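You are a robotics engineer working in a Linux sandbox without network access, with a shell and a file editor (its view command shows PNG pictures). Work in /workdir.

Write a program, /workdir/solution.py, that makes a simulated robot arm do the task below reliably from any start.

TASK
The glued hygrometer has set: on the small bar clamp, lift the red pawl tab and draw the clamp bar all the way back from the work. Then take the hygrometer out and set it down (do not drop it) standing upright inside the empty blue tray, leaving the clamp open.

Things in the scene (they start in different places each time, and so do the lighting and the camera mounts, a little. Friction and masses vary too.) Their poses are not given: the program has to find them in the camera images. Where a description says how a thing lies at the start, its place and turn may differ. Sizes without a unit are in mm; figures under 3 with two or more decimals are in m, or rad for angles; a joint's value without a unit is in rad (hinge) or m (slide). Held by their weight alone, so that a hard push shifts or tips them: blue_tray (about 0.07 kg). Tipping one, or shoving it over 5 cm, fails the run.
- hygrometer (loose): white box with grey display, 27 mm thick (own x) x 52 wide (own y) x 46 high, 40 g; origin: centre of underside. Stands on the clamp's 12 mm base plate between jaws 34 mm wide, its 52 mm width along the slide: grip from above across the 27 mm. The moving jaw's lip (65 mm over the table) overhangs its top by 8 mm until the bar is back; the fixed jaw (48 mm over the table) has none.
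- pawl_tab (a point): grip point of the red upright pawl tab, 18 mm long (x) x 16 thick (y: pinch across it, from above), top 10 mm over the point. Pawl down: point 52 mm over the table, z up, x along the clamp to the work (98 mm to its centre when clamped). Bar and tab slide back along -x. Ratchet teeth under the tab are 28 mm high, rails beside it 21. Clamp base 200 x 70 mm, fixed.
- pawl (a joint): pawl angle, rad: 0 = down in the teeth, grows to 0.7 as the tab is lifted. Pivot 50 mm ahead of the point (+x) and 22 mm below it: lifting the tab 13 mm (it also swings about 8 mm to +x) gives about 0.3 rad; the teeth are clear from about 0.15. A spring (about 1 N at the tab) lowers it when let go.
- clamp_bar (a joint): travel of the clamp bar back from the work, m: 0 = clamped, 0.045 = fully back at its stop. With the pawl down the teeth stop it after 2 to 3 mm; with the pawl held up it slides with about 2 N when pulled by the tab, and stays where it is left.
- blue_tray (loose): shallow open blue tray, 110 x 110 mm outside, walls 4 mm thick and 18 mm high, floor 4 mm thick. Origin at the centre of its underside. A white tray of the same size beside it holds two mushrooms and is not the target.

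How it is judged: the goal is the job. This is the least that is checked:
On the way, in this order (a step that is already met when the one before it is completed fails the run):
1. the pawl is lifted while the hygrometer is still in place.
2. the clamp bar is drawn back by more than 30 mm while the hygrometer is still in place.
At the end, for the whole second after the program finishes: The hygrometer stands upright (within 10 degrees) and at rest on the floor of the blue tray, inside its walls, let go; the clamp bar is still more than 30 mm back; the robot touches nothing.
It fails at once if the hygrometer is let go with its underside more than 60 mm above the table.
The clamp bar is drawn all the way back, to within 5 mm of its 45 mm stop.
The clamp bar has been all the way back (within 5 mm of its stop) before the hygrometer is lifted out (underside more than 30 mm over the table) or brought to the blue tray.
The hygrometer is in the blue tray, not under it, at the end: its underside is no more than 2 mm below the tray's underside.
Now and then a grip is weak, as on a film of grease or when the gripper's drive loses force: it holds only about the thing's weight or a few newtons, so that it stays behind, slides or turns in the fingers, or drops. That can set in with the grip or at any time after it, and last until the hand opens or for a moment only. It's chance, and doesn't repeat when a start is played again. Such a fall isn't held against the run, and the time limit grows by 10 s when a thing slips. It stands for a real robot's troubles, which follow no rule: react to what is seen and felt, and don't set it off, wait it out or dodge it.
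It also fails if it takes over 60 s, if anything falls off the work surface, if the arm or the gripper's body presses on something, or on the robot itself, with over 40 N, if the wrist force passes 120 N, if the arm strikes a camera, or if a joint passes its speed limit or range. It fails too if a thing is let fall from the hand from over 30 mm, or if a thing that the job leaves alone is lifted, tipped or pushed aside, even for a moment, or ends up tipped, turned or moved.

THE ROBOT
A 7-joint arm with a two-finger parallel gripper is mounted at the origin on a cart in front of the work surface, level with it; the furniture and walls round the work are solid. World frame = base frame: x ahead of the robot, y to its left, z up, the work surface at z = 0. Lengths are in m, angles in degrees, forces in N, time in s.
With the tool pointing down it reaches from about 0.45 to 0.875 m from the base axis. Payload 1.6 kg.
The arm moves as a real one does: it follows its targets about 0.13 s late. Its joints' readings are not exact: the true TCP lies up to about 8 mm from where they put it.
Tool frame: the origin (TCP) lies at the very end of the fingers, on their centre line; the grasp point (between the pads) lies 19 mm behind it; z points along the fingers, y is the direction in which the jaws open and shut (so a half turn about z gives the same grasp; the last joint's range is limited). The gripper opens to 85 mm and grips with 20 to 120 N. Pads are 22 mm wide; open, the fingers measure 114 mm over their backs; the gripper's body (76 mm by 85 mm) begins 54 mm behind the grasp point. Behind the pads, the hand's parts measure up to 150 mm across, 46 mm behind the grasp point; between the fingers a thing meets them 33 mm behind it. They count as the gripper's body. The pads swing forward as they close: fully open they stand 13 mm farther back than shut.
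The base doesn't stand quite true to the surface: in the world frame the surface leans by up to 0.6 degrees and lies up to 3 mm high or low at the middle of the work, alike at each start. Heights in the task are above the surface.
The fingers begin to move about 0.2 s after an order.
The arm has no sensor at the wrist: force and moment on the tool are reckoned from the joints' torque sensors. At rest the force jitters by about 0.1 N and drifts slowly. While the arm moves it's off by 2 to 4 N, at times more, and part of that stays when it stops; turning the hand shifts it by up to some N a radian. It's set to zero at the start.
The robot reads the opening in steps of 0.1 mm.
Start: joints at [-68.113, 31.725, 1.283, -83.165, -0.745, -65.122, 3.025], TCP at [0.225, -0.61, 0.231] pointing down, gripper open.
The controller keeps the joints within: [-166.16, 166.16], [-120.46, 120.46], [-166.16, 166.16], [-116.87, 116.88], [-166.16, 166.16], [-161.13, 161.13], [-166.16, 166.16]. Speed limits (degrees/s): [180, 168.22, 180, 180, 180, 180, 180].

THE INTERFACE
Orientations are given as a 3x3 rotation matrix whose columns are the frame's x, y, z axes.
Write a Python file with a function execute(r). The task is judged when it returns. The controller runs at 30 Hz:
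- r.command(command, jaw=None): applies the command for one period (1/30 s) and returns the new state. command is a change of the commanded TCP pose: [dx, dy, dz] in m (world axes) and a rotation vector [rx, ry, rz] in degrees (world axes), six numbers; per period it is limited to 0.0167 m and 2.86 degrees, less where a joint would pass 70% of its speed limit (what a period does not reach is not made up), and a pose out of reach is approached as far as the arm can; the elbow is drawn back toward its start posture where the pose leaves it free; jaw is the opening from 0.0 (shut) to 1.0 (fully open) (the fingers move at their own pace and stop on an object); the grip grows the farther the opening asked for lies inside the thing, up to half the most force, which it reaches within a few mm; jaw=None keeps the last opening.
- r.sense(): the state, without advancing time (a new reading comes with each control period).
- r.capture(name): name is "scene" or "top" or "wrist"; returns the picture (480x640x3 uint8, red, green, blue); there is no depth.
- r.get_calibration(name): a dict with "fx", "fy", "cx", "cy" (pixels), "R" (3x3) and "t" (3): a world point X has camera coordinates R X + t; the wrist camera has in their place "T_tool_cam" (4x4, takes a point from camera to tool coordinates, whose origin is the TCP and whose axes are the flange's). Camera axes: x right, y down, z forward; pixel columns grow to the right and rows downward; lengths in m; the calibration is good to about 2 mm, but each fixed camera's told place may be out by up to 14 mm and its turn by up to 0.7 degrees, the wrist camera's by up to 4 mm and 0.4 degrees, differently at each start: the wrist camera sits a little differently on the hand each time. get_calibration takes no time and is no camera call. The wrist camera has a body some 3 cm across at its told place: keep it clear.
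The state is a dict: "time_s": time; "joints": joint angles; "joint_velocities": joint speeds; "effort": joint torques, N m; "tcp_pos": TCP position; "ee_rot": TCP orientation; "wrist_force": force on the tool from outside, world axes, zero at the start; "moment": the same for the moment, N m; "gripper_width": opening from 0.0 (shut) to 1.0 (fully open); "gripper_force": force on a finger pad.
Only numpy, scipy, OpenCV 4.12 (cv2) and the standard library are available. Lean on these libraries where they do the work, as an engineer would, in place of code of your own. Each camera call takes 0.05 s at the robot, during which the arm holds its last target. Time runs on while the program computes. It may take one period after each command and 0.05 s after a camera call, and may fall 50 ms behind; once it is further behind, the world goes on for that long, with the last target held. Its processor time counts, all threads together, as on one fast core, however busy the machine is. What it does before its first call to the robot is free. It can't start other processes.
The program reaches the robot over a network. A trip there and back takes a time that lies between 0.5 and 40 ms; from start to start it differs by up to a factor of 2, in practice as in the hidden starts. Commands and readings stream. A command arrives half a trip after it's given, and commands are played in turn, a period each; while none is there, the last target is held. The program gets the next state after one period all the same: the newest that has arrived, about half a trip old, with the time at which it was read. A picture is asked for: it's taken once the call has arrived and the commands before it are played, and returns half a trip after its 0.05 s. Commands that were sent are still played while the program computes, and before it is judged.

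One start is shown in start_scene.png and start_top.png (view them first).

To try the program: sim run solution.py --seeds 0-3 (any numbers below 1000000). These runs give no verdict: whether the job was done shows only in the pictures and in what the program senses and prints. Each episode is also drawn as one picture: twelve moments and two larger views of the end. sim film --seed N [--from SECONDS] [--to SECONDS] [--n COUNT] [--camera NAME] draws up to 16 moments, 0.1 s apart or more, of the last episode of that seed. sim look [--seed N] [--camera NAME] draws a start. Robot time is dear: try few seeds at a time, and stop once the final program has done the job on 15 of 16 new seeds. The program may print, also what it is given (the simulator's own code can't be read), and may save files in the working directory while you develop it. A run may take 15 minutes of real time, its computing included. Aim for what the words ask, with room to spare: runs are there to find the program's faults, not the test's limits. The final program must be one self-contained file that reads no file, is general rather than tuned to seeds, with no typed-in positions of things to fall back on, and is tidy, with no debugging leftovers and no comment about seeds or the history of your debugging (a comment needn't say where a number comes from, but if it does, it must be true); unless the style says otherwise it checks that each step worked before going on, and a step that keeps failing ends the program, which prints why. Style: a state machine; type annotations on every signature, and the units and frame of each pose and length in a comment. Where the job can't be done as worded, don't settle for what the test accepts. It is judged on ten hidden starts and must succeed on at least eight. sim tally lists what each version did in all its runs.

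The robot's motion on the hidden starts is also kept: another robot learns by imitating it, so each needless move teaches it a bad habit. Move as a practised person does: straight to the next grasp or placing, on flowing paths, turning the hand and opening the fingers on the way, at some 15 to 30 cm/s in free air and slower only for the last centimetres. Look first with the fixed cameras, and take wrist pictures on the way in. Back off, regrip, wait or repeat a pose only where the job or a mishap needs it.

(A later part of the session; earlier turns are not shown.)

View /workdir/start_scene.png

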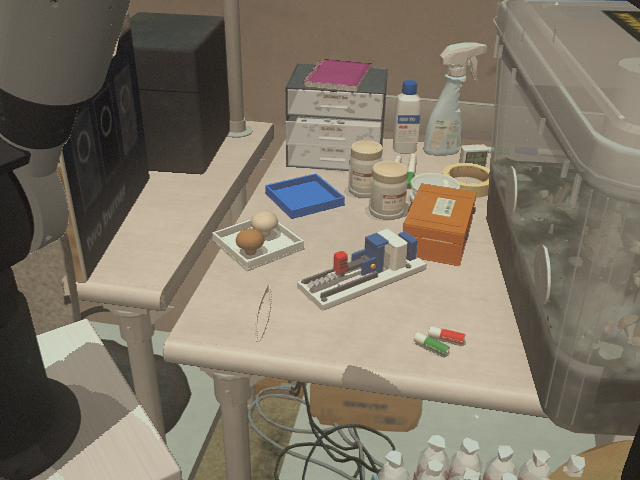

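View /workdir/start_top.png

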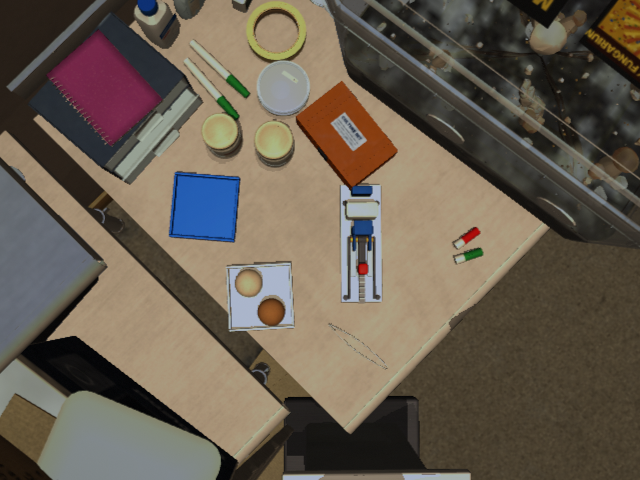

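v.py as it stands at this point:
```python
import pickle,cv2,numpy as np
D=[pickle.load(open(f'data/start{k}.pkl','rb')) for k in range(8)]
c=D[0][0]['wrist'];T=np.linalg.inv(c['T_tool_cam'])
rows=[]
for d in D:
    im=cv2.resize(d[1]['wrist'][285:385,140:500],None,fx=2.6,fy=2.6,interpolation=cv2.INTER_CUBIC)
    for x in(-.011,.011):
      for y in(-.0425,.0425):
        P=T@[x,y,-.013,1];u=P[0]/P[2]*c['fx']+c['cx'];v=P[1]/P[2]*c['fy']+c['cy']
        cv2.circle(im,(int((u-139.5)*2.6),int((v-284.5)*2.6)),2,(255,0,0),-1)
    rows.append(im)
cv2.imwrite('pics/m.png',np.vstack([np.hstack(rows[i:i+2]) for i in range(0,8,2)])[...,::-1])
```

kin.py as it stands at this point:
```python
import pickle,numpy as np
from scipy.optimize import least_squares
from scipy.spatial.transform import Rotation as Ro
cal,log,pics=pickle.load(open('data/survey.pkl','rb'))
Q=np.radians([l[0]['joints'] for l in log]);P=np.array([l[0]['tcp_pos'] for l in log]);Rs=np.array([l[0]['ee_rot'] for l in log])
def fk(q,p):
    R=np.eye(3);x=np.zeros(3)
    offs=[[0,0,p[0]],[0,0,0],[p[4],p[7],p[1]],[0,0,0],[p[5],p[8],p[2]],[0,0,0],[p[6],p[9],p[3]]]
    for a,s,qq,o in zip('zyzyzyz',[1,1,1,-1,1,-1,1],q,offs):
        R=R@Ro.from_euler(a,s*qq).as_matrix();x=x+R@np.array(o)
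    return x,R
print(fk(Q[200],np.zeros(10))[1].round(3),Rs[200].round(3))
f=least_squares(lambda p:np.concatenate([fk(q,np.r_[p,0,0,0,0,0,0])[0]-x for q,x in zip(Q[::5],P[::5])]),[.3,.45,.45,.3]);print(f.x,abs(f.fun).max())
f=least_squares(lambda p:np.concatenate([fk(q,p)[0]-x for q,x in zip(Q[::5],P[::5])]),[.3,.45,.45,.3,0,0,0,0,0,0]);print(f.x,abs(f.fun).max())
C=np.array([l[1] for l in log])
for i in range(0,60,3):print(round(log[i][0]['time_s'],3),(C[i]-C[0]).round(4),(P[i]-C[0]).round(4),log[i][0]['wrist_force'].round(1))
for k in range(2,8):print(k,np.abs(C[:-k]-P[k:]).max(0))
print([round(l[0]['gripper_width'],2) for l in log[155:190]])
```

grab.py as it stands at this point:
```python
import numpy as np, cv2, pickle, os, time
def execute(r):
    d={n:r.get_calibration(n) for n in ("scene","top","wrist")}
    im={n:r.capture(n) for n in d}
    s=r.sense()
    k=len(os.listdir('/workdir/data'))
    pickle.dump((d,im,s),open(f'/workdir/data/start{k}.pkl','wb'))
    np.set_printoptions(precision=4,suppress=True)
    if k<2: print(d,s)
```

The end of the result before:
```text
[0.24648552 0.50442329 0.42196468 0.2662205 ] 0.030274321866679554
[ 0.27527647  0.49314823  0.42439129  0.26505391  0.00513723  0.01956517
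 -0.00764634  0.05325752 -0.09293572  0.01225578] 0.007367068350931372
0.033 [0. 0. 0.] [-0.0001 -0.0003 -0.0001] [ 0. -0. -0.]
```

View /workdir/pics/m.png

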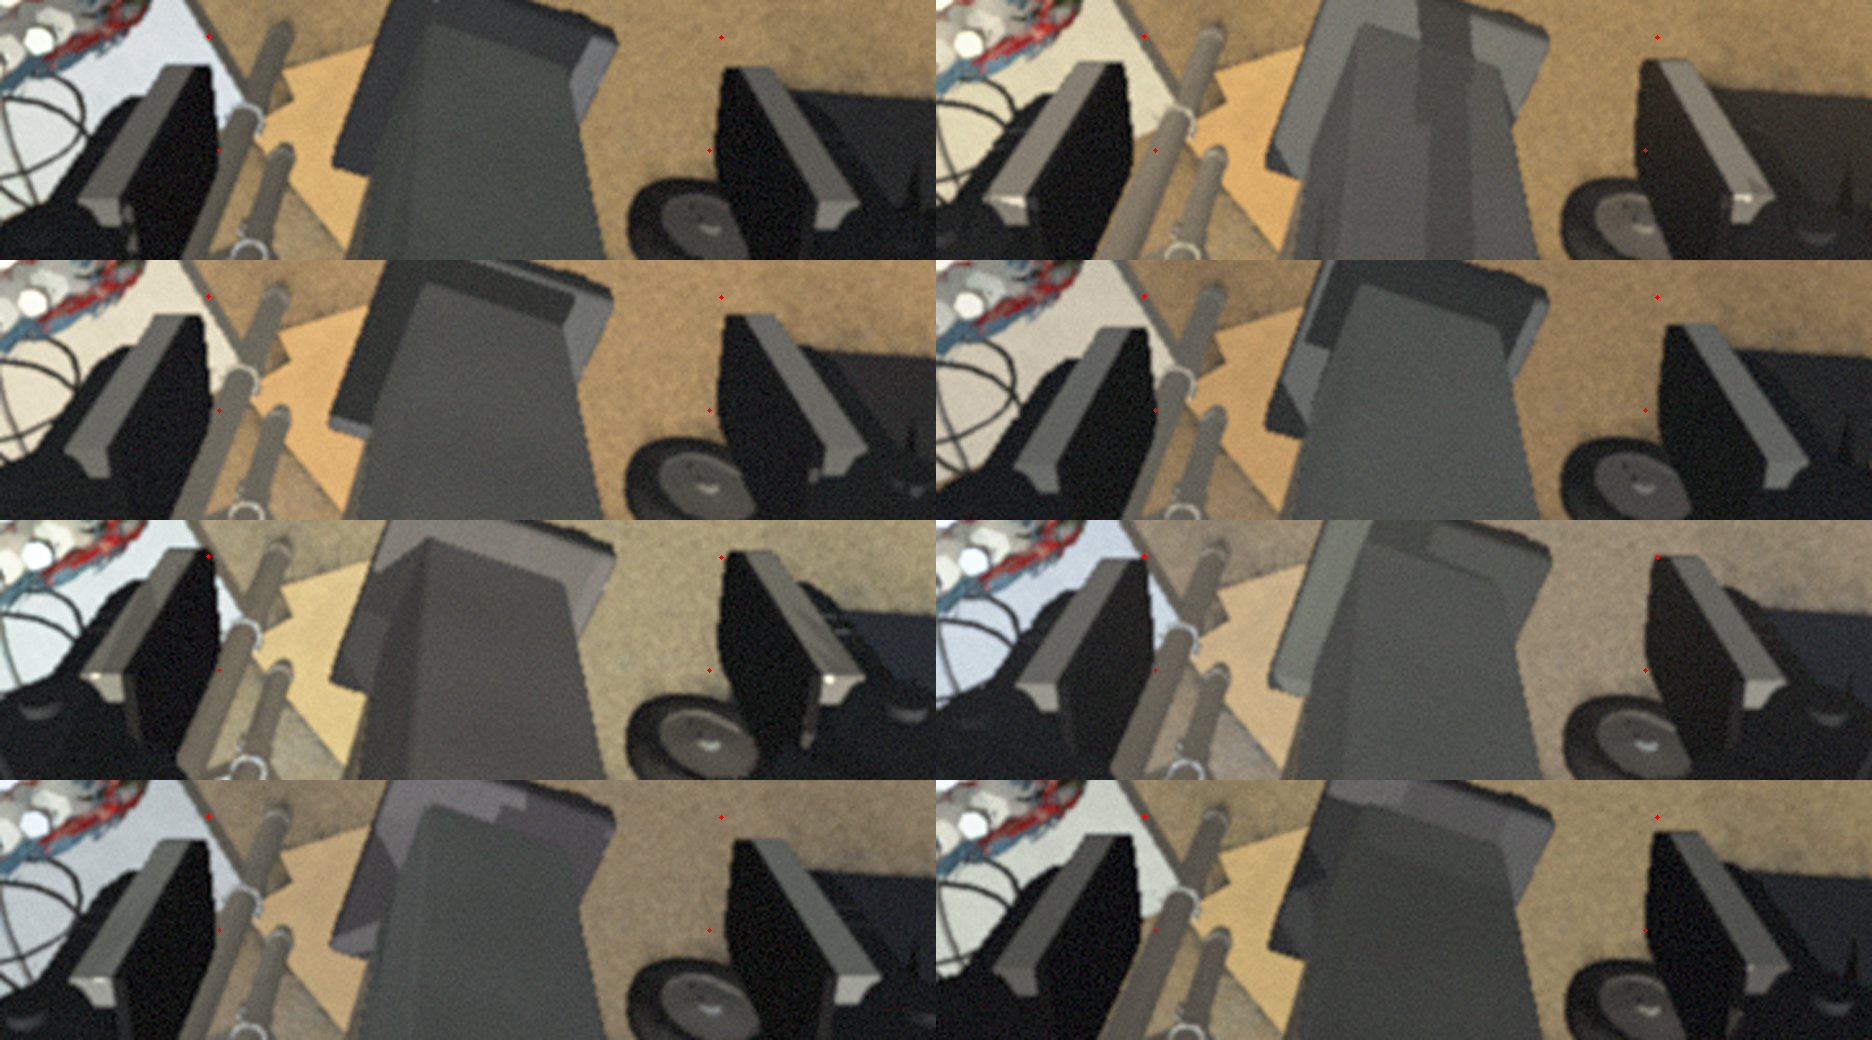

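```bash
cd /workdir; cat > v.py <<'E'
import pickle,cv2,numpy as np
d=pickle.load(open('data/start2.pkl','rb'))
a=cv2.resize(d[1]['top'][0:300,300:640],None,fx=3,fy=3,interpolation=cv2.INTER_CUBIC)
a=(255*(a/255.)**.6).astype('u1')
b=cv2.resize(d[1]['scene'][0:450,400:640],None,fx=2,fy=2,interpolation=cv2.INTER_CUBIC)
cv2.imwrite('pics/m.png',np.hstack([a,b])[...,::-1])
E
python3 v.py
```

View /workdir/pics/m.png

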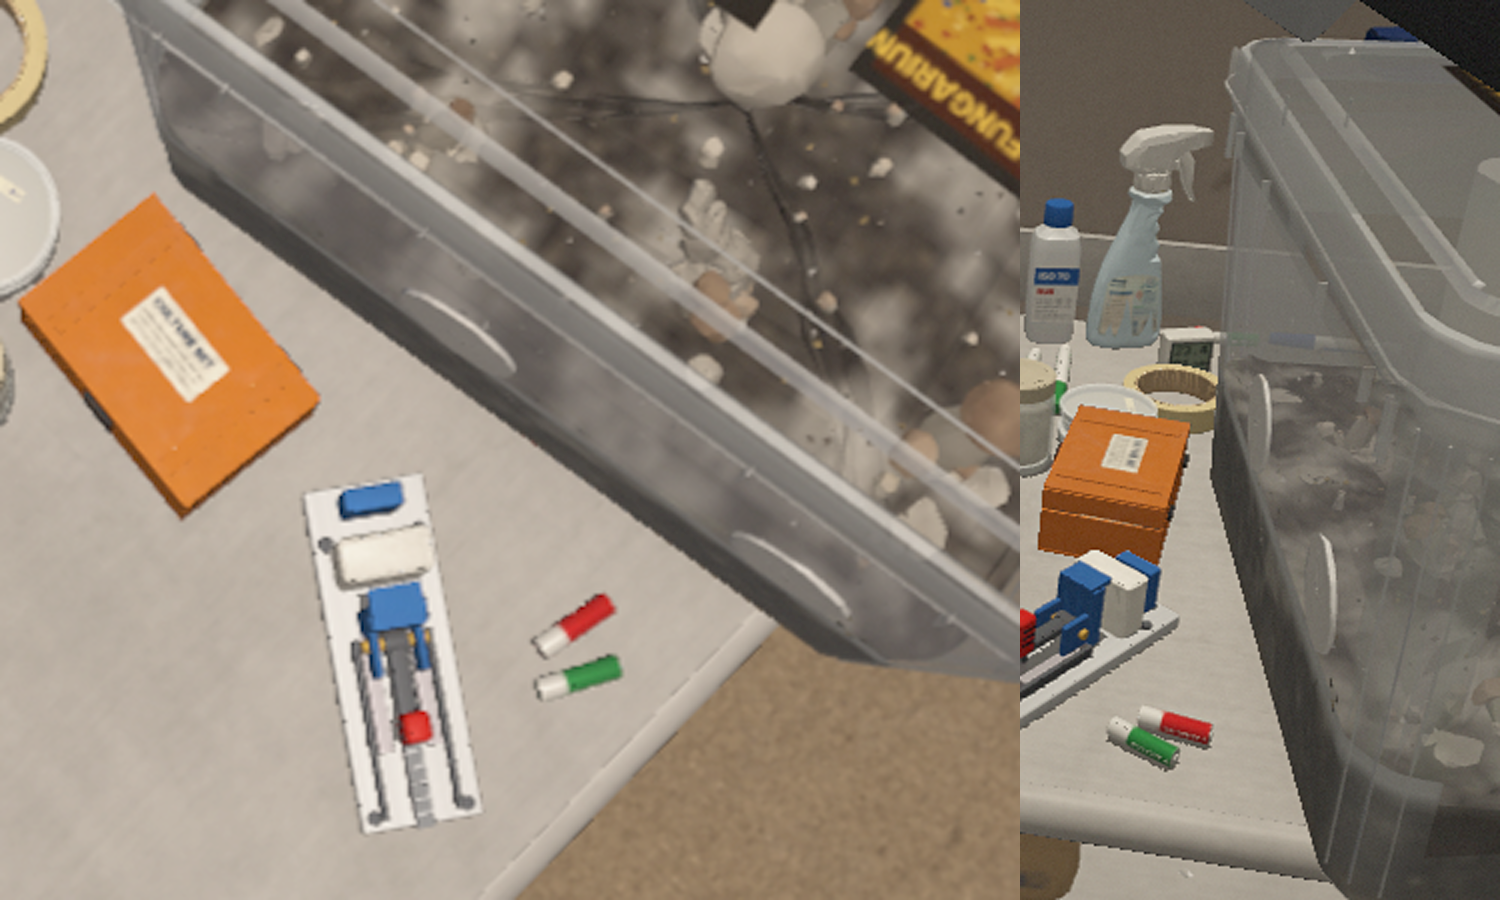

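```bash
cd /workdir; cat > v.py <<'E'
import pickle,cv2,numpy as np
d=pickle.load(open('data/start2.pkl','rb'))
def bp(c,u,v,z):
    o=-c['R'].T@c['t'];d=c['R'].T@np.array([(u-c['cx'])/c['fx'],(v-c['cy'])/c['fy'],1]);return (o+d*(z-o[2])/d[2])[:2]
t=lambda x,y,z:bp(d[0]['top'],300+x/3,y/3,z);s=lambda x,y,z:bp(d[0]['scene'],400+(x-1020)/2,y/2,z)
for z in(.26,.28,.3,.32,.34,.36):
    a,b=t(165,0,z),t(1020,615,z);n=np.array([b[1]-a[1],a[0]-b[0]]);n/=np.linalg.norm(n)
    print(z,a.round(3),b.round(3),[(p.round(3),round((p-a)@n,3)) for p in(s(1240,50,z),s(1410,325,z),s(1470,360,z))])
print('base',t(180,185,0),t(820,655,0),s(1215,480,0),s(1320,860,0))
for z in(.05,.06,.07,.08):print(z,t(183,515,z),s(1042,485,z),t(318,398,z),s(1170,505,z))
E
python3 v.py
cat >> kin.py <<'E'
def fk2(q,p):
    R=np.eye(3);x=np.zeros(3);p=p.reshape(7,3)
    for a,s,qq,o in zip('zyzyzyz',[1,1,1,-1,1,-1,1],q,p):
        R=R@Ro.from_euler(a,s*qq).as_matrix();x=x+R@o
    return x
p0=np.zeros((7,3));p0[0,2]=.3;p0[2,2]=.45;p0[4,2]=.45;p0[6,2]=.28;p0=p0.ravel()
f=least_squares(lambda p:np.r_[np.concatenate([fk2(q,p)-x for q,x in zip(Q[::5],P[::5])]),1e-3*(p-p0)],p0);print(f.x.reshape(7,3).round(4),abs(f.fun).max())
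E
python3 kin.py | tail -7
```

```text
0.26 [0.847 0.045] [ 0.549 -0.355] [(array([1.16 , 0.391]), np.float64(-0.044)), (array([ 0.718, -0.182]), np.float64(-0.032)), (array([ 0.707, -0.234]), np.float64(-0.054))]
0.28 [0.84  0.045] [ 0.547 -0.348] [(array([1.095, 0.332]), np.float64(-0.032)), (array([ 0.677, -0.209]), np.float64(-0.021)), (array([ 0.667, -0.258]), np.float64(-0.042))]
0.3 [0.834 0.046] [ 0.546 -0.34 ] [(array([1.029, 0.273]), np.float64(-0.021)), (array([ 0.636, -0.236]), np.float64(-0.01)), (array([ 0.626, -0.282]), np.float64(-0.03))]
0.32 [0.827 0.047] [ 0.544 -0.332] [(array([0.963, 0.214]), np.float64(-0.009)), (array([ 0.595, -0.263]), np.float64(0.001)), (array([ 0.586, -0.307]), np.float64(-0.018))]
0.34 [0.821 0.048] [ 0.543 -0.324] [(array([0.898, 0.155]), np.float64(0.002)), (array([ 0.554, -0.29 ]), np.float64(0.012)), (array([ 0.546, -0.331]), np.float64(-0.006))]
0.36 [0.814 0.049] [ 0.542 -0.316] [(array([0.832, 0.096]), np.float64(0.014)), (array([ 0.513, -0.317]), np.float64(0.022)), (array([ 0.505, -0.355]), np.float64(0.006))]
base [0.82429715 0.02680068] [ 0.54481783 -0.34084103] [0.82275957 0.04104098] [ 0.54969287 -0.31715544]
0.05 [0.62519664 0.02990293] [0.62946529 0.05087206] [ 0.69013901 -0.04680209] [ 0.69633328 -0.02550055]
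0.06 [0.62404081 0.0303509 ] [0.6181119  0.03825291] [ 0.68850106 -0.04578467] [ 0.68380287 -0.03677539]
0.07 [0.62288498 0.03079888] [0.60675851 0.02563376] [ 0.68686311 -0.04476725] [ 0.67127247 -0.04805022]
0.08 [0.62172915 0.03124686] [0.59540513 0.0130146 ] [ 0.68522515 -0.04374983] [ 0.65874207 -0.05932506]
[[ 0.      0.0413  0.281 ]
 [-0.      0.0413  0.0308]
 [ 0.     -0.0322  0.4808]
 [-0.     -0.0322 -0.0164]
 [ 0.     -0.023   0.4336]
 [-0.     -0.023   0.0143]
 [-0.     -0.      0.2943]] 4.1339575712936855e-05
```

```bash
cd /workdir; time (for s in $(seq 100 139); do sim look --seed $s --camera top; done > looks.txt); cat > v.py <<'E'
import cv2,numpy as np
f=[l.split()[-1] for l in open('looks.txt')]
t=[cv2.imread(x)[110:350,150:550] for x in f]
cv2.imwrite('pics/m.png',np.vstack([np.hstack(t[i:i+5]) for i in range(0,40,5)]))
E
python3 v.py
```

View /workdir/pics/m.png

```text

real	2m9.580s
user	0m1.122s
sys	0m0.275s
```

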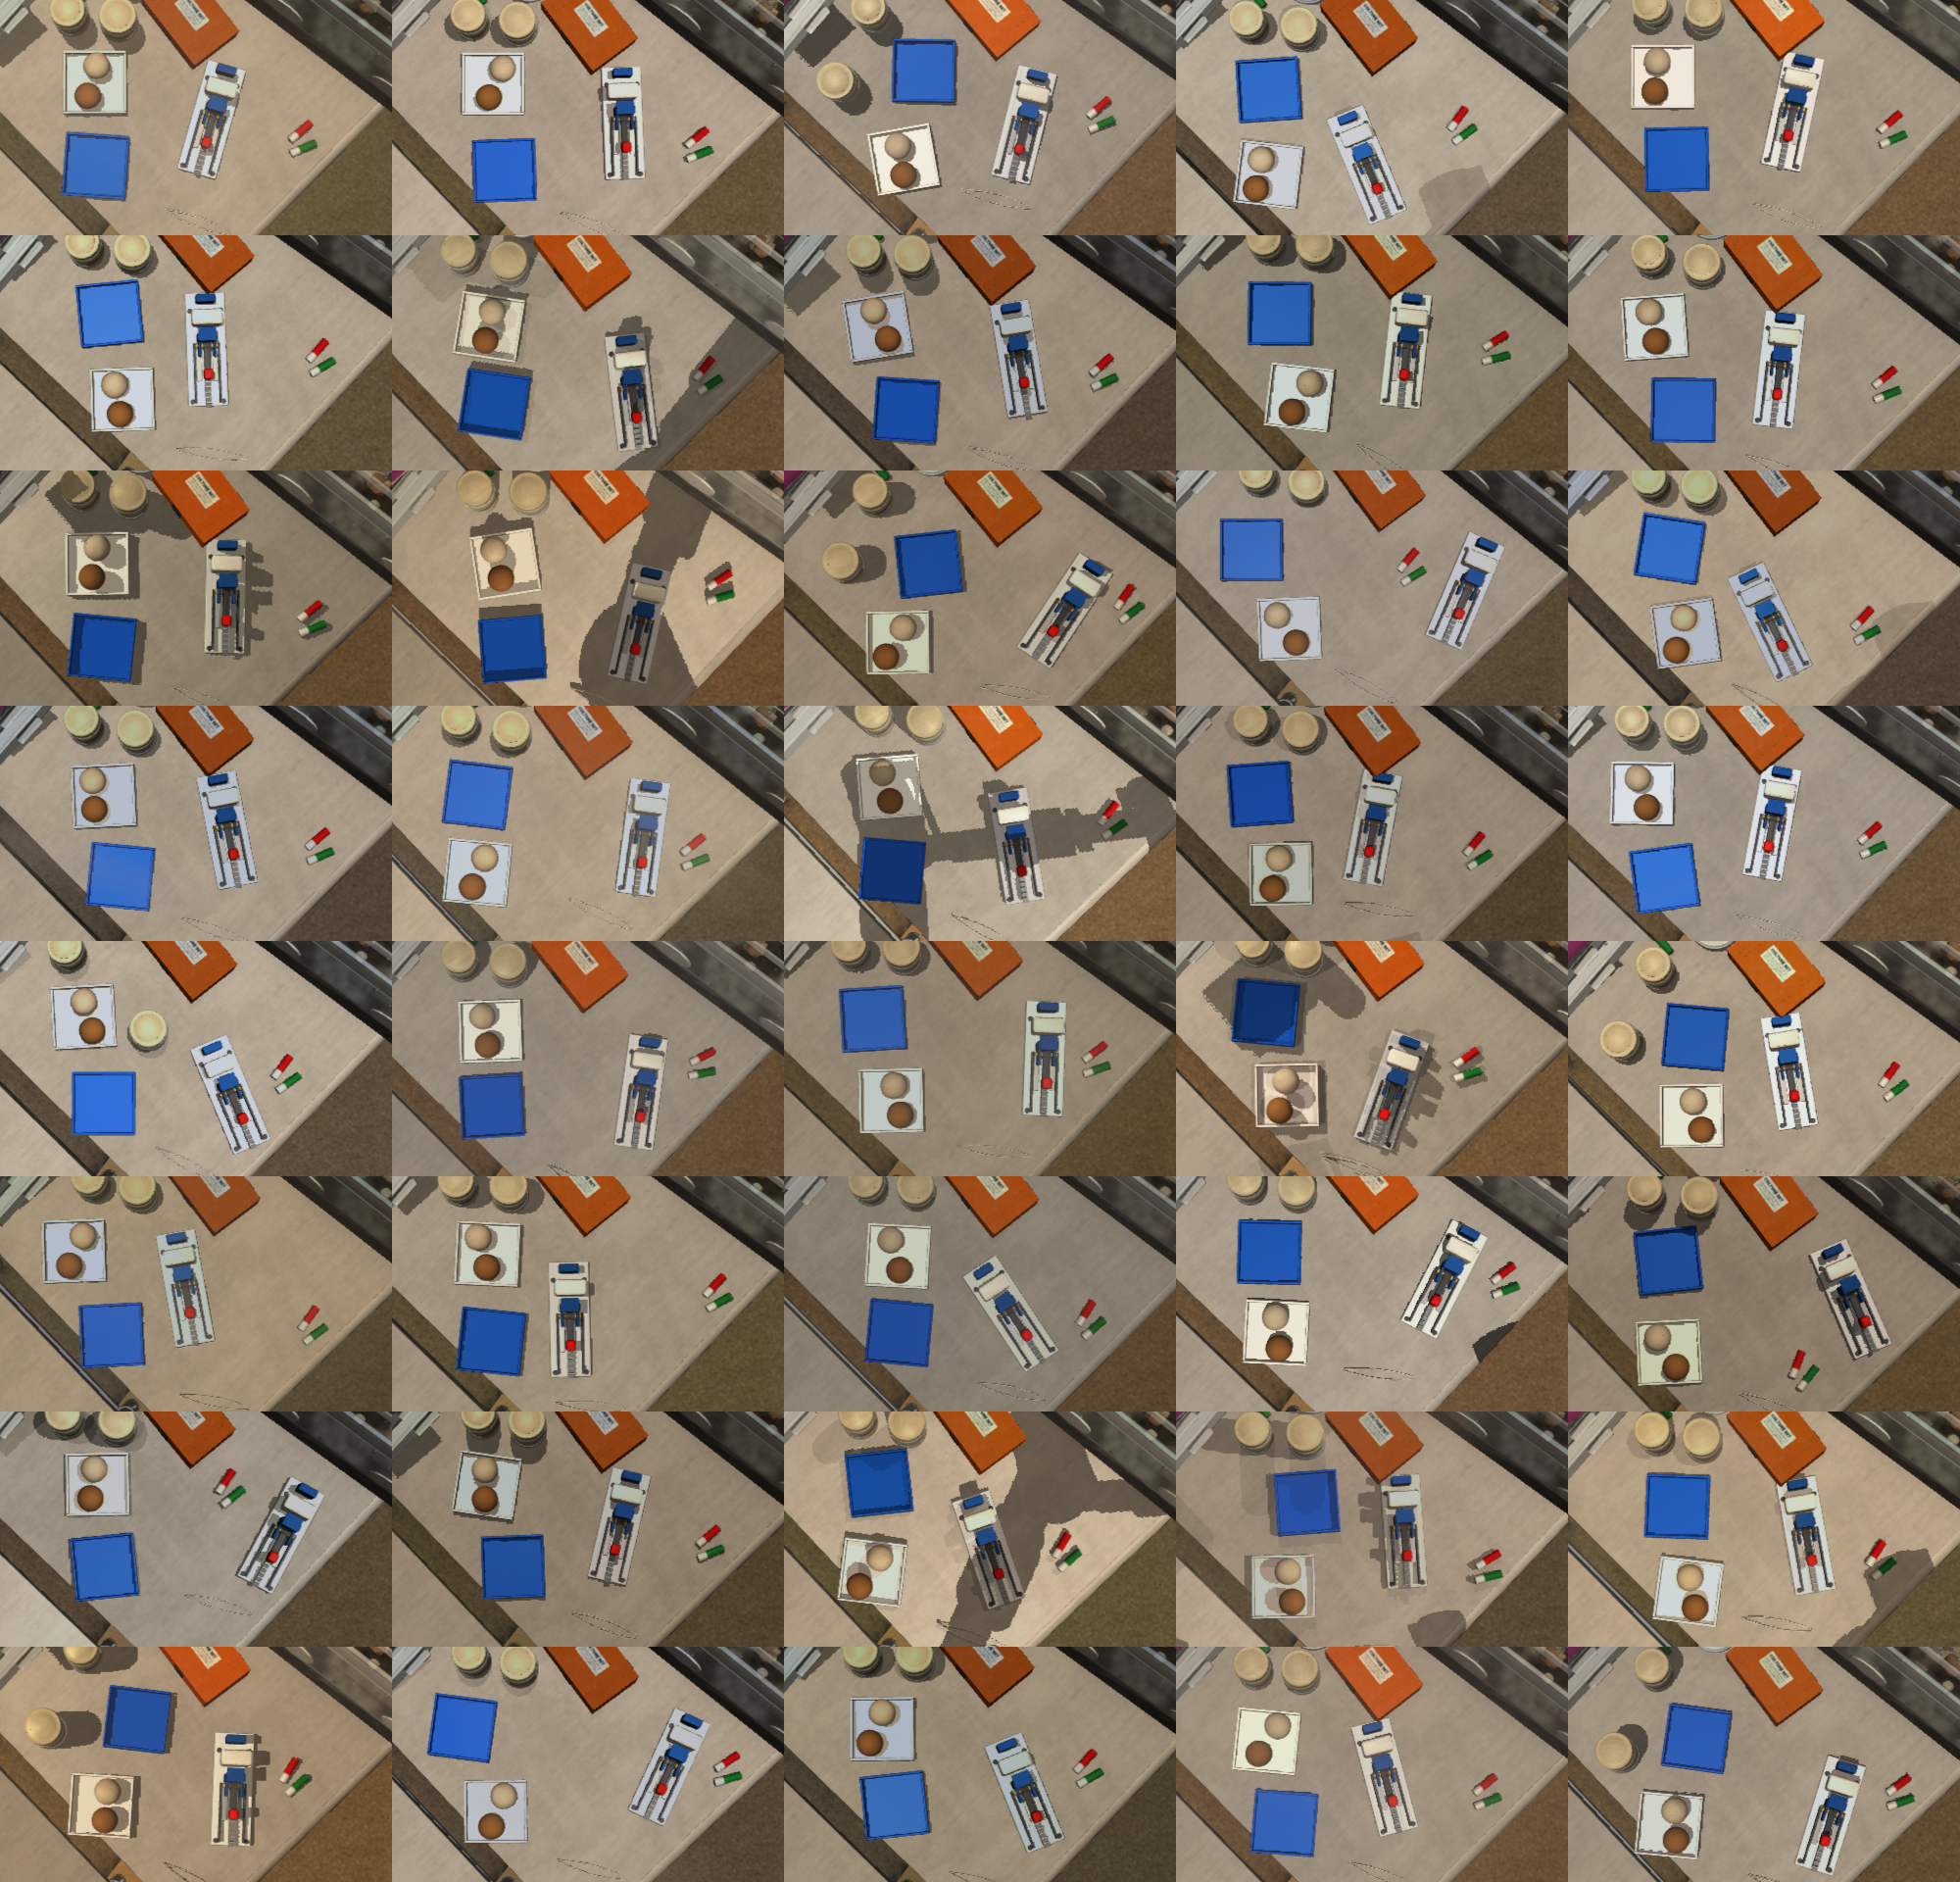

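```bash
cd /workdir; cat > vision_part.py <<'E'
"""Open the bar clamp by its pawl tab, then stand the hygrometer in the blue tray.

Units: m, rad, N, s, unless a comment says otherwise. Frames:
  world   the robot's base frame (x ahead, y left, z up)
  tool    origin at the TCP, z along the fingers, y along the jaws' travel
  clamp   origin on the table under the tab of the closed clamp, x toward the work, z up
  box     origin at the hygrometer's centre, x through its thickness, y along its width, z to its top
A "placement" is [x, y, z, yaw] in the world frame.
A "hand pose" is [x, y, z, yaw, lean]: the TCP in the world frame, the heading of the tool's x axis,
and the lean about the jaw axis (0: fingers straight down; positive: wrist toward the heading).
"""
from __future__ import annotations

import itertools
from dataclasses import dataclass
from enum import Enum, auto
from functools import cached_property
from typing import Any, Callable, Sequence

import cv2
import numpy as np
from scipy.interpolate import BPoly
from scipy.optimize import least_squares
from scipy.spatial.transform import Rotation

Array = np.ndarray
cv2.setNumThreads(1)
UP = np.array([0.0, 0.0, 1.0])


def block(x: tuple[float, float], half_y: float, z: tuple[float, float], bevel: float = 0.0) -> Array:
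    """Vertices (m) of a block that is symmetric about y = 0; its ranges and bevel are given in mm."""
    low, high = np.array([x[0], -half_y, z[0]]), np.array([x[1], half_y, z[1]])
    signs = np.array(list(itertools.product((-1, 1), repeat=3)))
    core = (low + high) / 2 + signs * ((high - low) / 2 - bevel)
    if bevel:
        core = np.vstack([core + signs * axis * bevel for axis in np.eye(3)])
    return core / 1000


# The clamp's coloured parts (clamp frame, m, bar closed), from the task text and wrist pictures.
TAB = block((-9, 9), 8, (33, 62), 2)
MOVING_JAW = np.vstack([block((56, 70), 17, (15, 65), 1), block((56, 80), 15, (60, 65)),
                        block((31, 56), 16, (20, 40))])
FIXED_JAW = block((126, 140), 17, (12, 48), 1)
TRAY = block((-55, 55), 55, (0, 18))  # m, about the centre of the tray's underside
BOX_HALF = np.array([0.0135, 0.026, 0.023])  # m, box frame
OPEN_PAD_TIP = np.array([0.011, 0.0425, -0.013])  # m, tool frame: inner corner of an open pad


class Failure(Exception):
    """The job cannot go on; the message says why."""


def turn(axis: str, angle: float | Array) -> Array:
    """Rotation matrix (or a stack of them) about a coordinate axis."""
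    return Rotation.from_rotvec(np.multiply.outer(angle, np.eye(3)["xyz".index(axis)])).as_matrix()


def place(placement: Array, points: Array) -> Array:
    """World coordinates (m) of points given in the frame of a placement."""
    return points @ turn("z", placement[3]).T + placement[:3]


def grid(*axes: Sequence[float]) -> Array:
    """All combinations of the given values, one to a row."""
    return np.stack(np.meshgrid(*axes, indexing="ij"), -1).reshape(-1, len(axes))


# ---------------------------------------------------------------- pictures

@dataclass
class View:
    """A picture and its camera; a world point X has camera coordinates rot X + shift (m)."""
    image: Array
    focal: Array  # px
    centre: Array  # px
    rot: Array
    shift: Array

    @property
    def eye(self) -> Array:
        """The camera's place (world, m)."""
        return -self.rot.T @ self.shift

    def project(self, points: Array) -> Array:
        """Pixels of world points."""
        local = points @ self.rot.T + self.shift
        return local[..., :2] / local[..., 2:] * self.focal + self.centre

    def lift(self, pixels: Array, height: float) -> Array:
        """World points (m) at the given height that are seen at these pixels."""
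        flat = (np.asarray(pixels, float) - self.centre) / self.focal
        rays = np.concatenate([flat, np.ones_like(flat[..., :1])], -1) @ self.rot
        return self.eye + rays * (height - self.eye[2]) / rays[..., 2:]

    @cached_property
    def channels(self) -> Sequence[Array]:
        """Red, green and blue, lightly denoised."""
        return cv2.split(cv2.GaussianBlur(self.image, (3, 3), 0.6).astype(np.float32))

    @cached_property
    def red(self) -> list[Array]:
        """Outlines (px) of the red patches; orange does not count."""
        r, g, b = self.channels
        return outlines(r - g - np.abs(g - b) > 0.33 * r + 8)

    @cached_property
    def blue(self) -> list[Array]:
        """Outlines (px) of the blue patches."""
        r, g, b = self.channels
        return outlines((b - r > 0.33 * b + 6) & (b > 1.15 * g))

    @cached_property
    def structure(self) -> Array:
        """Colour structure tensor (xx, xy, yy) at each pixel, in (grey levels / px) squared."""
        smooth = cv2.GaussianBlur(self.image, (5, 5), 0.9)
        gx = cv2.Sobel(smooth, cv2.CV_32F, 1, 0, scale=0.125)
        gy = cv2.Sobel(smooth, cv2.CV_32F, 0, 1, scale=0.125)
        total = np.ones((1, 3), np.float32)
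        return cv2.merge([cv2.transform(a * b, total) for a, b in ((gx, gx), (gx, gy), (gy, gy))])

    def edge_strength(self, starts: Array, ends: Array) -> Array:
        """How well (0 to 1) each world segment, of shape (candidates, segments, 3), lies on an edge."""
        a, b = self.project(starts).astype(np.float32), self.project(ends).astype(np.float32)
        steps = np.linspace(0.15, 0.85, 5, dtype=np.float32)[:, None]
        pixels = a[:, :, None] + (b - a)[:, :, None] * steps
        tensor = cv2.remap(self.structure, pixels.reshape(len(a), -1, 2), None, cv2.INTER_LINEAR)
        xx, xy, yy = np.moveaxis(tensor.reshape(*pixels.shape[:3], 3), -1, 0)
        tx, ty = np.moveaxis((b - a) / (np.linalg.norm(b - a, axis=-1, keepdims=True) + 1e-6), -1, 0)[..., None]
        along = np.abs(xx * tx * tx + 2 * xy * tx * ty + yy * ty * ty)
        across = np.maximum(np.sqrt(np.abs(xx + yy - along)) - 1.5 * np.sqrt(along), 0)
        return (across / (across + 8)).mean(-1)


def outlines(mask: Array) -> list[Array]:
    """Outlines (px) of a mask's patches, specks left out."""
    found, _ = cv2.findContours(mask.astype(np.uint8), cv2.RETR_EXTERNAL, cv2.CHAIN_APPROX_SIMPLE)
    return [c[:, 0].astype(np.float32) for c in found if len(c) > 3 and cv2.contourArea(c) > 25]


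def middle(outline: Array) -> Array:
    """Centroid (px) of an outline."""
    moments = cv2.moments(outline)
    return np.array([moments["m10"], moments["m01"]]) / moments["m00"]


COMPASS = turn("z", np.arange(16) * np.pi / 8)[:, :2, 0].T  # directions in which outlines are compared


def match_outline(view: View, patches: list[Array], solid: Array, slack: float) -> tuple[Array, Array] | None:
    """The patch that shows a solid (world vertices), expected to within slack (px).

    Returns the compass directions in which the picture's border does not cut it off, and how far
    it reaches in each (px); None if no patch is of about the right place and size.
    """
    expected = (view.project(solid) @ COMPASS).max(0)
    misses = [np.abs((patch @ COMPASS).max(0) - expected).mean() for patch in patches]
    if not misses or min(misses) > slack:
        return None
    patch = patches[int(np.argmin(misses))]
    extremes = patch[(patch @ COMPASS).argmax(0)]
    whole = np.all((extremes > 1) & (extremes < np.array(view.image.shape[1::-1]) - 2), axis=1)
    return COMPASS[:, whole], (patch @ COMPASS).max(0)[whole] + 0.5


def fit_outlines(view: View, solids: Callable[[Array], list[Array]], patches: list[list[Array]], guess: Array,
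                 spread: Array, slack: float) -> Array | None:
    """Parameters (within about spread of the guess) that put the solids on their patches, or None."""
    matches = [match_outline(view, p, solid, slack) for p, solid in zip(patches, solids(guess))]
    if any(match is None for match in matches):
        return None

    def misfit(change: Array) -> Array:
        gaps = [(view.project(solid) @ directions).max(0) - reach
                for solid, (directions, reach) in zip(solids(guess + change * spread), matches)]
        return np.concatenate([*gaps, change])

    fit = least_squares(misfit, np.zeros(len(guess)), loss="soft_l1", xtol=1e-3, ftol=1e-3, max_nfev=15)
    return guess + fit.x * spread if np.median(np.abs(fit.fun)) < 2.5 else None


def fit_clamp(view: View, guess: Array, spread: Array, slack: float) -> Array | None:
    """The clamp's placement and its bar's travel (m) as a fifth number, or None if it is not seen."""
    def solids(clamp: Array) -> list[Array]:
        back = np.array([clamp[4], 0.0, 0.0])
        return [place(clamp, part) for part in (TAB - back, MOVING_JAW - back, FIXED_JAW)]

    return fit_outlines(view, solids, [view.red, view.blue, view.blue], guess, spread, slack)


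def fit_tray(view: View, guess: Array, spread: Array, slack: float) -> Array | None:
    """The blue tray's placement, or None if it is not seen."""
    return fit_outlines(view, lambda tray: [place(tray, TRAY)], [view.blue], guess, spread, slack)


def find_clamp(top: View) -> Array | None:
    """The closed clamp in the top picture: a red tab in line with two blue jaws."""
    tabs = [top.lift(middle(patch), 0.058) for patch in top.red]
    jaws = [top.lift(middle(patch), 0.050) for patch in top.blue]
    best, least = None, 0.025
    for tab, (moving, fixed) in itertools.product(tabs, itertools.permutations(jaws, 2)):
        along = (fixed - tab)[:2]
        span = np.linalg.norm(along)
        miss = abs(span - FIXED_JAW[:, 0].mean()) + np.linalg.norm((moving - tab)[:2] - along / 2)
        if miss < least:
            best, least = np.array([*tab[:2], 0.0, np.arctan2(along[1], along[0]), 0.0]), miss
    return None if best is None else fit_clamp(top, best, np.array([0.01, 0.01, 1e-4, 0.1, 1e-4]), 6.0)


def find_tray(top: View) -> Array | None:
    """The blue tray in the top picture: a blue square of the tray's size."""
    for patch in sorted(top.blue, key=cv2.contourArea, reverse=True):
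        centre, sides, angle = cv2.minAreaRect(top.lift(patch, 0.014)[:, :2].astype(np.float32))
        if np.abs(np.array(sides) - np.ptp(TRAY[:, 0])).max() < 0.015:
            return np.array([*centre, 0.0, np.radians(angle)])
    return None


def find_walls(top: View, point: Array) -> list[tuple[Array, float]]:
    """Feet of walls near a world point and beyond it: (normal away from the point, offset in m)."""
    grey = cv2.GaussianBlur(cv2.cvtColor(top.image, cv2.COLOR_RGB2GRAY), (3, 3), 0)
    lines = cv2.HoughLinesP(cv2.Canny(grey, 40, 90), 1, np.pi / 360, 90, minLineLength=140, maxLineGap=12)
    walls = []
    for line in [] if lines is None else lines:
        a, b = top.lift(line.reshape(2, 2), 0.0)[:, :2]
        length = np.linalg.norm(b - a)
        along = (b - a) / length
        normal = np.array([along[1], -along[0]])
        normal *= np.sign(normal @ (a - point[:2]))
        beside = -0.08 < along @ (point[:2] - a) < length + 0.08
        if beside and 0.06 < normal @ (a - point[:2]) < 0.3 and normal @ point[:2] > 0.5 * np.hypot(*point[:2]):
            walls.append((normal, float(normal @ a)))
    return walls


def find_jars(top: View) -> Array:
    """Centres (world x, y in m) of round things as wide as a jar."""
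    grey = cv2.GaussianBlur(top.image[..., 2], (3, 3), 0)
    circles = cv2.HoughCircles(grey, cv2.HOUGH_GRADIENT, 1, 25, param1=50, param2=18, minRadius=17, maxRadius=22)
    return np.zeros((0, 2)) if circles is None else top.lift(circles[0, :, :2], 0.09)[:, :2]
E
cat > t1.py <<'E'
from vision_part import *
import pickle,time
D=[pickle.load(open(f'data/start{k}.pkl','rb')) for k in range(8)]
def fixed(im,c): return View(im,np.array([c['fx'],c['fy']]),np.array([c['cx'],c['cy']]),c['R'],c['t'])
V=[fixed(d[1]['top'],d[0]['top']) for d in D]+[fixed(cv2.imread(l.split()[-1])[...,::-1].copy(),D[3][0]['top']) for l in open('looks.txt')]
out=[]
for k,v in enumerate(V):
    t0=time.process_time();c=find_clamp(v);t=find_tray(v)
    if c is None or t is None: print(k,'FAIL',c,t);continue
    h=place(c,np.array([.098,0,0]));w=find_walls(v,h);j=find_jars(v)
    print(k,c[:4].round(3),'r',np.hypot(*c[:2]).round(3),t[:2].round(3),np.hypot(*t[:2]).round(3),sorted([(round(o-n@h[:2],3),round(np.degrees(np.arctan2(n[1],n[0])))) for n,o in w])[:1],len(j),round(time.process_time()-t0,3))
    im=v.image.copy()
    for p in j: cv2.circle(im,v.project(np.r_[p,.09]).astype(int),20,(255,0,255),2)
    for n,o in w:
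        a=n*o;d=np.array([-n[1],n[0]]);cv2.line(im,v.project(np.r_[a-d,0]).astype(int),v.project(np.r_[a+d,0]).astype(int),(0,255,0),1)
    out.append(cv2.resize(im[40:400,80:600],None,fx=.62,fy=.62,interpolation=cv2.INTER_AREA))
cv2.imwrite('pics/m.png',np.vstack([np.hstack(out[i:i+6]) for i in range(0,len(out)-5,6)])[...,::-1])
E
python3 t1.py | sed 's/np.float64//'
```

View /workdir/pics/m.png

```text
0 [ 0.455  0.005 -0.    -0.468] r 0.455 [0.465 0.218] 0.513 [((0.185), -38)] 4 0.041
1 [ 0.477  0.05  -0.     0.27 ] r 0.48 [0.586 0.318] 0.667 [((0.203), -37)] 3 0.023
2 [ 0.505 -0.098 -0.     0.16 ] r 0.515 [0.453 0.199] 0.495 [((0.111), -37)] 4 0.024
3 [ 0.465  0.009 -0.    -0.412] r 0.465 [0.468 0.193] 0.507 [((0.176), -38)] 5 0.024
4 [ 0.493  0.036 -0.    -0.133] r 0.494 [0.454 0.224] 0.507 [((0.173), -38)] 3 0.022
5 [ 0.481 -0.052 -0.    -0.236] r 0.484 [0.596 0.233] 0.64 [((0.112), -38)] 4 0.024
6 [ 0.423  0.04  -0.     0.018] r 0.425 [0.445 0.219] 0.496 [((0.246), -37)] 4 0.021
7 [ 0.493  0.045 -0.    -0.158] r 0.495 [0.6   0.237] 0.645 [((0.183), -37)] 3 0.021
8 FAIL None [0.47086692 0.24507037 0.         1.49630092]
9 [ 0.5    0.007 -0.     0.03 ] r 0.5 [0.463 0.216] 0.511 [((0.142), -39)] 5 0.024
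10 [ 0.498  0.006 -0.    -0.259] r 0.498 [0.636 0.169] 0.658 [((0.17), -36)] 5 0.023
11 [ 0.431  0.063 -0.     0.39 ] r 0.436 [0.603 0.251] 0.653 [((0.256), -38)] 3 0.025
12 [ 0.521  0.031 -0.    -0.218] r 0.522 [0.482 0.222] 0.531 [((0.166), -37)] 3 0.021
13 [ 0.516  0.051 -0.     0.026] r 0.518 [0.623 0.221] 0.661 [((0.192), -36)] 4 0.022
14 [ 0.443 -0.01  -0.     0.115] r 0.443 [0.465 0.233] 0.52 [((0.177), -38)] 5 0.023
15 [ 0.5   -0.003 -0.     0.153] r 0.501 [0.455 0.2  ] 0.497 [((0.164), -36)] 3 0.023
16 [ 0.515  0.017 -0.    -0.117] r 0.515 [0.623 0.232] 0.665 [((0.163), -39)] 3 0.034
17 [ 0.482  0.05  -0.    -0.118] r 0.485 [0.455 0.211] 0.501 [((0.184), -38)] 3 0.035
18 [ 0.496  0.02  -0.    -0.026] r 0.496 [0.452 0.234] 0.509 [((0.156), -39)] 3 0.036
19 [ 0.448 -0.008 -0.    -0.224] r 0.449 [0.448 0.202] 0.492 [((0.187), -36)] 5 0.034
20 [ 0.478 -0.051 -0.    -0.597] r 0.481 [0.596 0.16 ] 0.617 [((0.122), -36)] 7 0.022
21 [ 0.507 -0.075 -0.    -0.412] r 0.513 [0.621 0.28 ] 0.682 [((0.088), -40)] 3 0.023
22 [ 0.454  0.041 -0.     0.439] r 0.456 [0.623 0.235] 0.666 [((0.255), -38)] 3 0.023
23 [ 0.499  0.008 -0.     0.189] r 0.499 [0.462 0.203] 0.505 [((0.173), -38)] 3 0.022
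24 FAIL None [0.60468912 0.26324967 0.         1.44312851]
25 [ 0.47   0.001 -0.     0.151] r 0.47 [0.472 0.224] 0.522 [((0.2), -39)] 5 0.024
26 [ 0.503  0.077 -0.    -0.188] r 0.509 [0.606 0.265] 0.661 [((0.174), -39)] 6 0.023
27 [ 0.512  0.064 -0.    -0.188] r 0.516 [0.459 0.244] 0.519 [((0.16), -36)] 5 0.023
28 [ 0.449 -0.007 -0.     0.391] r 0.449 [0.476 0.231] 0.529 [((0.216), -37)] 3 0.023
29 [ 0.452 -0.016 -0.    -0.146] r 0.452 [0.471 0.238] 0.528 [((0.154), -37)] 5 0.023
30 FAIL None [0.62396312 0.25761348 0.         0.06121371]
31 [ 0.457  0.051 -0.    -0.35 ] r 0.46 [0.634 0.255] 0.684 [((0.212), -39)] 3 0.023
32 [ 0.488  0.021 -0.     0.153] r 0.488 [0.592 0.19 ] 0.622 [((0.182), -37)] 5 0.023
33 [ 0.52   0.082 -0.     0.177] r 0.526 [0.482 0.217] 0.529 [((0.226), -39)] 4 0.022
34 [ 0.465  0.101 -0.     0.018] r 0.475 [0.472 0.239] 0.529 [((0.247), -37)] 4 0.022
35 [ 0.481 -0.007 -0.     0.578] r 0.481 [0.487 0.211] 0.53 [((0.227), -38)] 3 0.02
36 [ 0.54  -0.035 -0.    -0.477] r 0.541 [0.627 0.249] 0.675 [((0.096), -36)] 4 0.021
37 [ 0.504 -0.098 -0.     0.399] r 0.513 [0.613 0.237] 0.657 [((0.109), -39)] 3 0.023
38 [ 0.503 -0.057 -0.    -0.5  ] r 0.507 [0.489 0.23 ] 0.54 [((0.102), -37)] 4 0.022
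39 [ 0.516  0.026 -0.    -0.238] r 0.516 [0.489 0.201] 0.529 [((0.159), -38)] 2 0.022
40 [ 0.475  0.04  -0.     0.324] r 0.477 [0.635 0.246] 0.681 [((0.218), -40)] 5 0.024
41 [ 0.506  0.012 -0.     0.057] r 0.506 [0.601 0.184] 0.628 [((0.153), -37)] 5 0.023
42 [ 0.499 -0.009 -0.     0.165] r 0.499 [0.594 0.221] 0.634 [((0.162), -37)] 3 0.023
43 [ 0.466  0.009 -0.    -0.05 ] r 0.466 [0.633 0.173] 0.656 [((0.193), -39)] 5 0.022
44 [ 0.508 -0.052 -0.    -0.44 ] r 0.511 [0.618 0.289] 0.683 [((0.091), -39)] 3 0.024
45 [ 0.463 -0.024 -0.     0.379] r 0.463 [0.483 0.22 ] 0.531 [((0.211), -37)] 3 0.022
46 [ 0.489  0.037 -0.     0.258] r 0.49 [0.452 0.223] 0.504 [((0.189), -38)] 5 0.022
47 [ 0.422 -0.03  -0.    -0.311] r 0.423 [0.599 0.188] 0.628 [((0.168), -39)] 5 0.022
```

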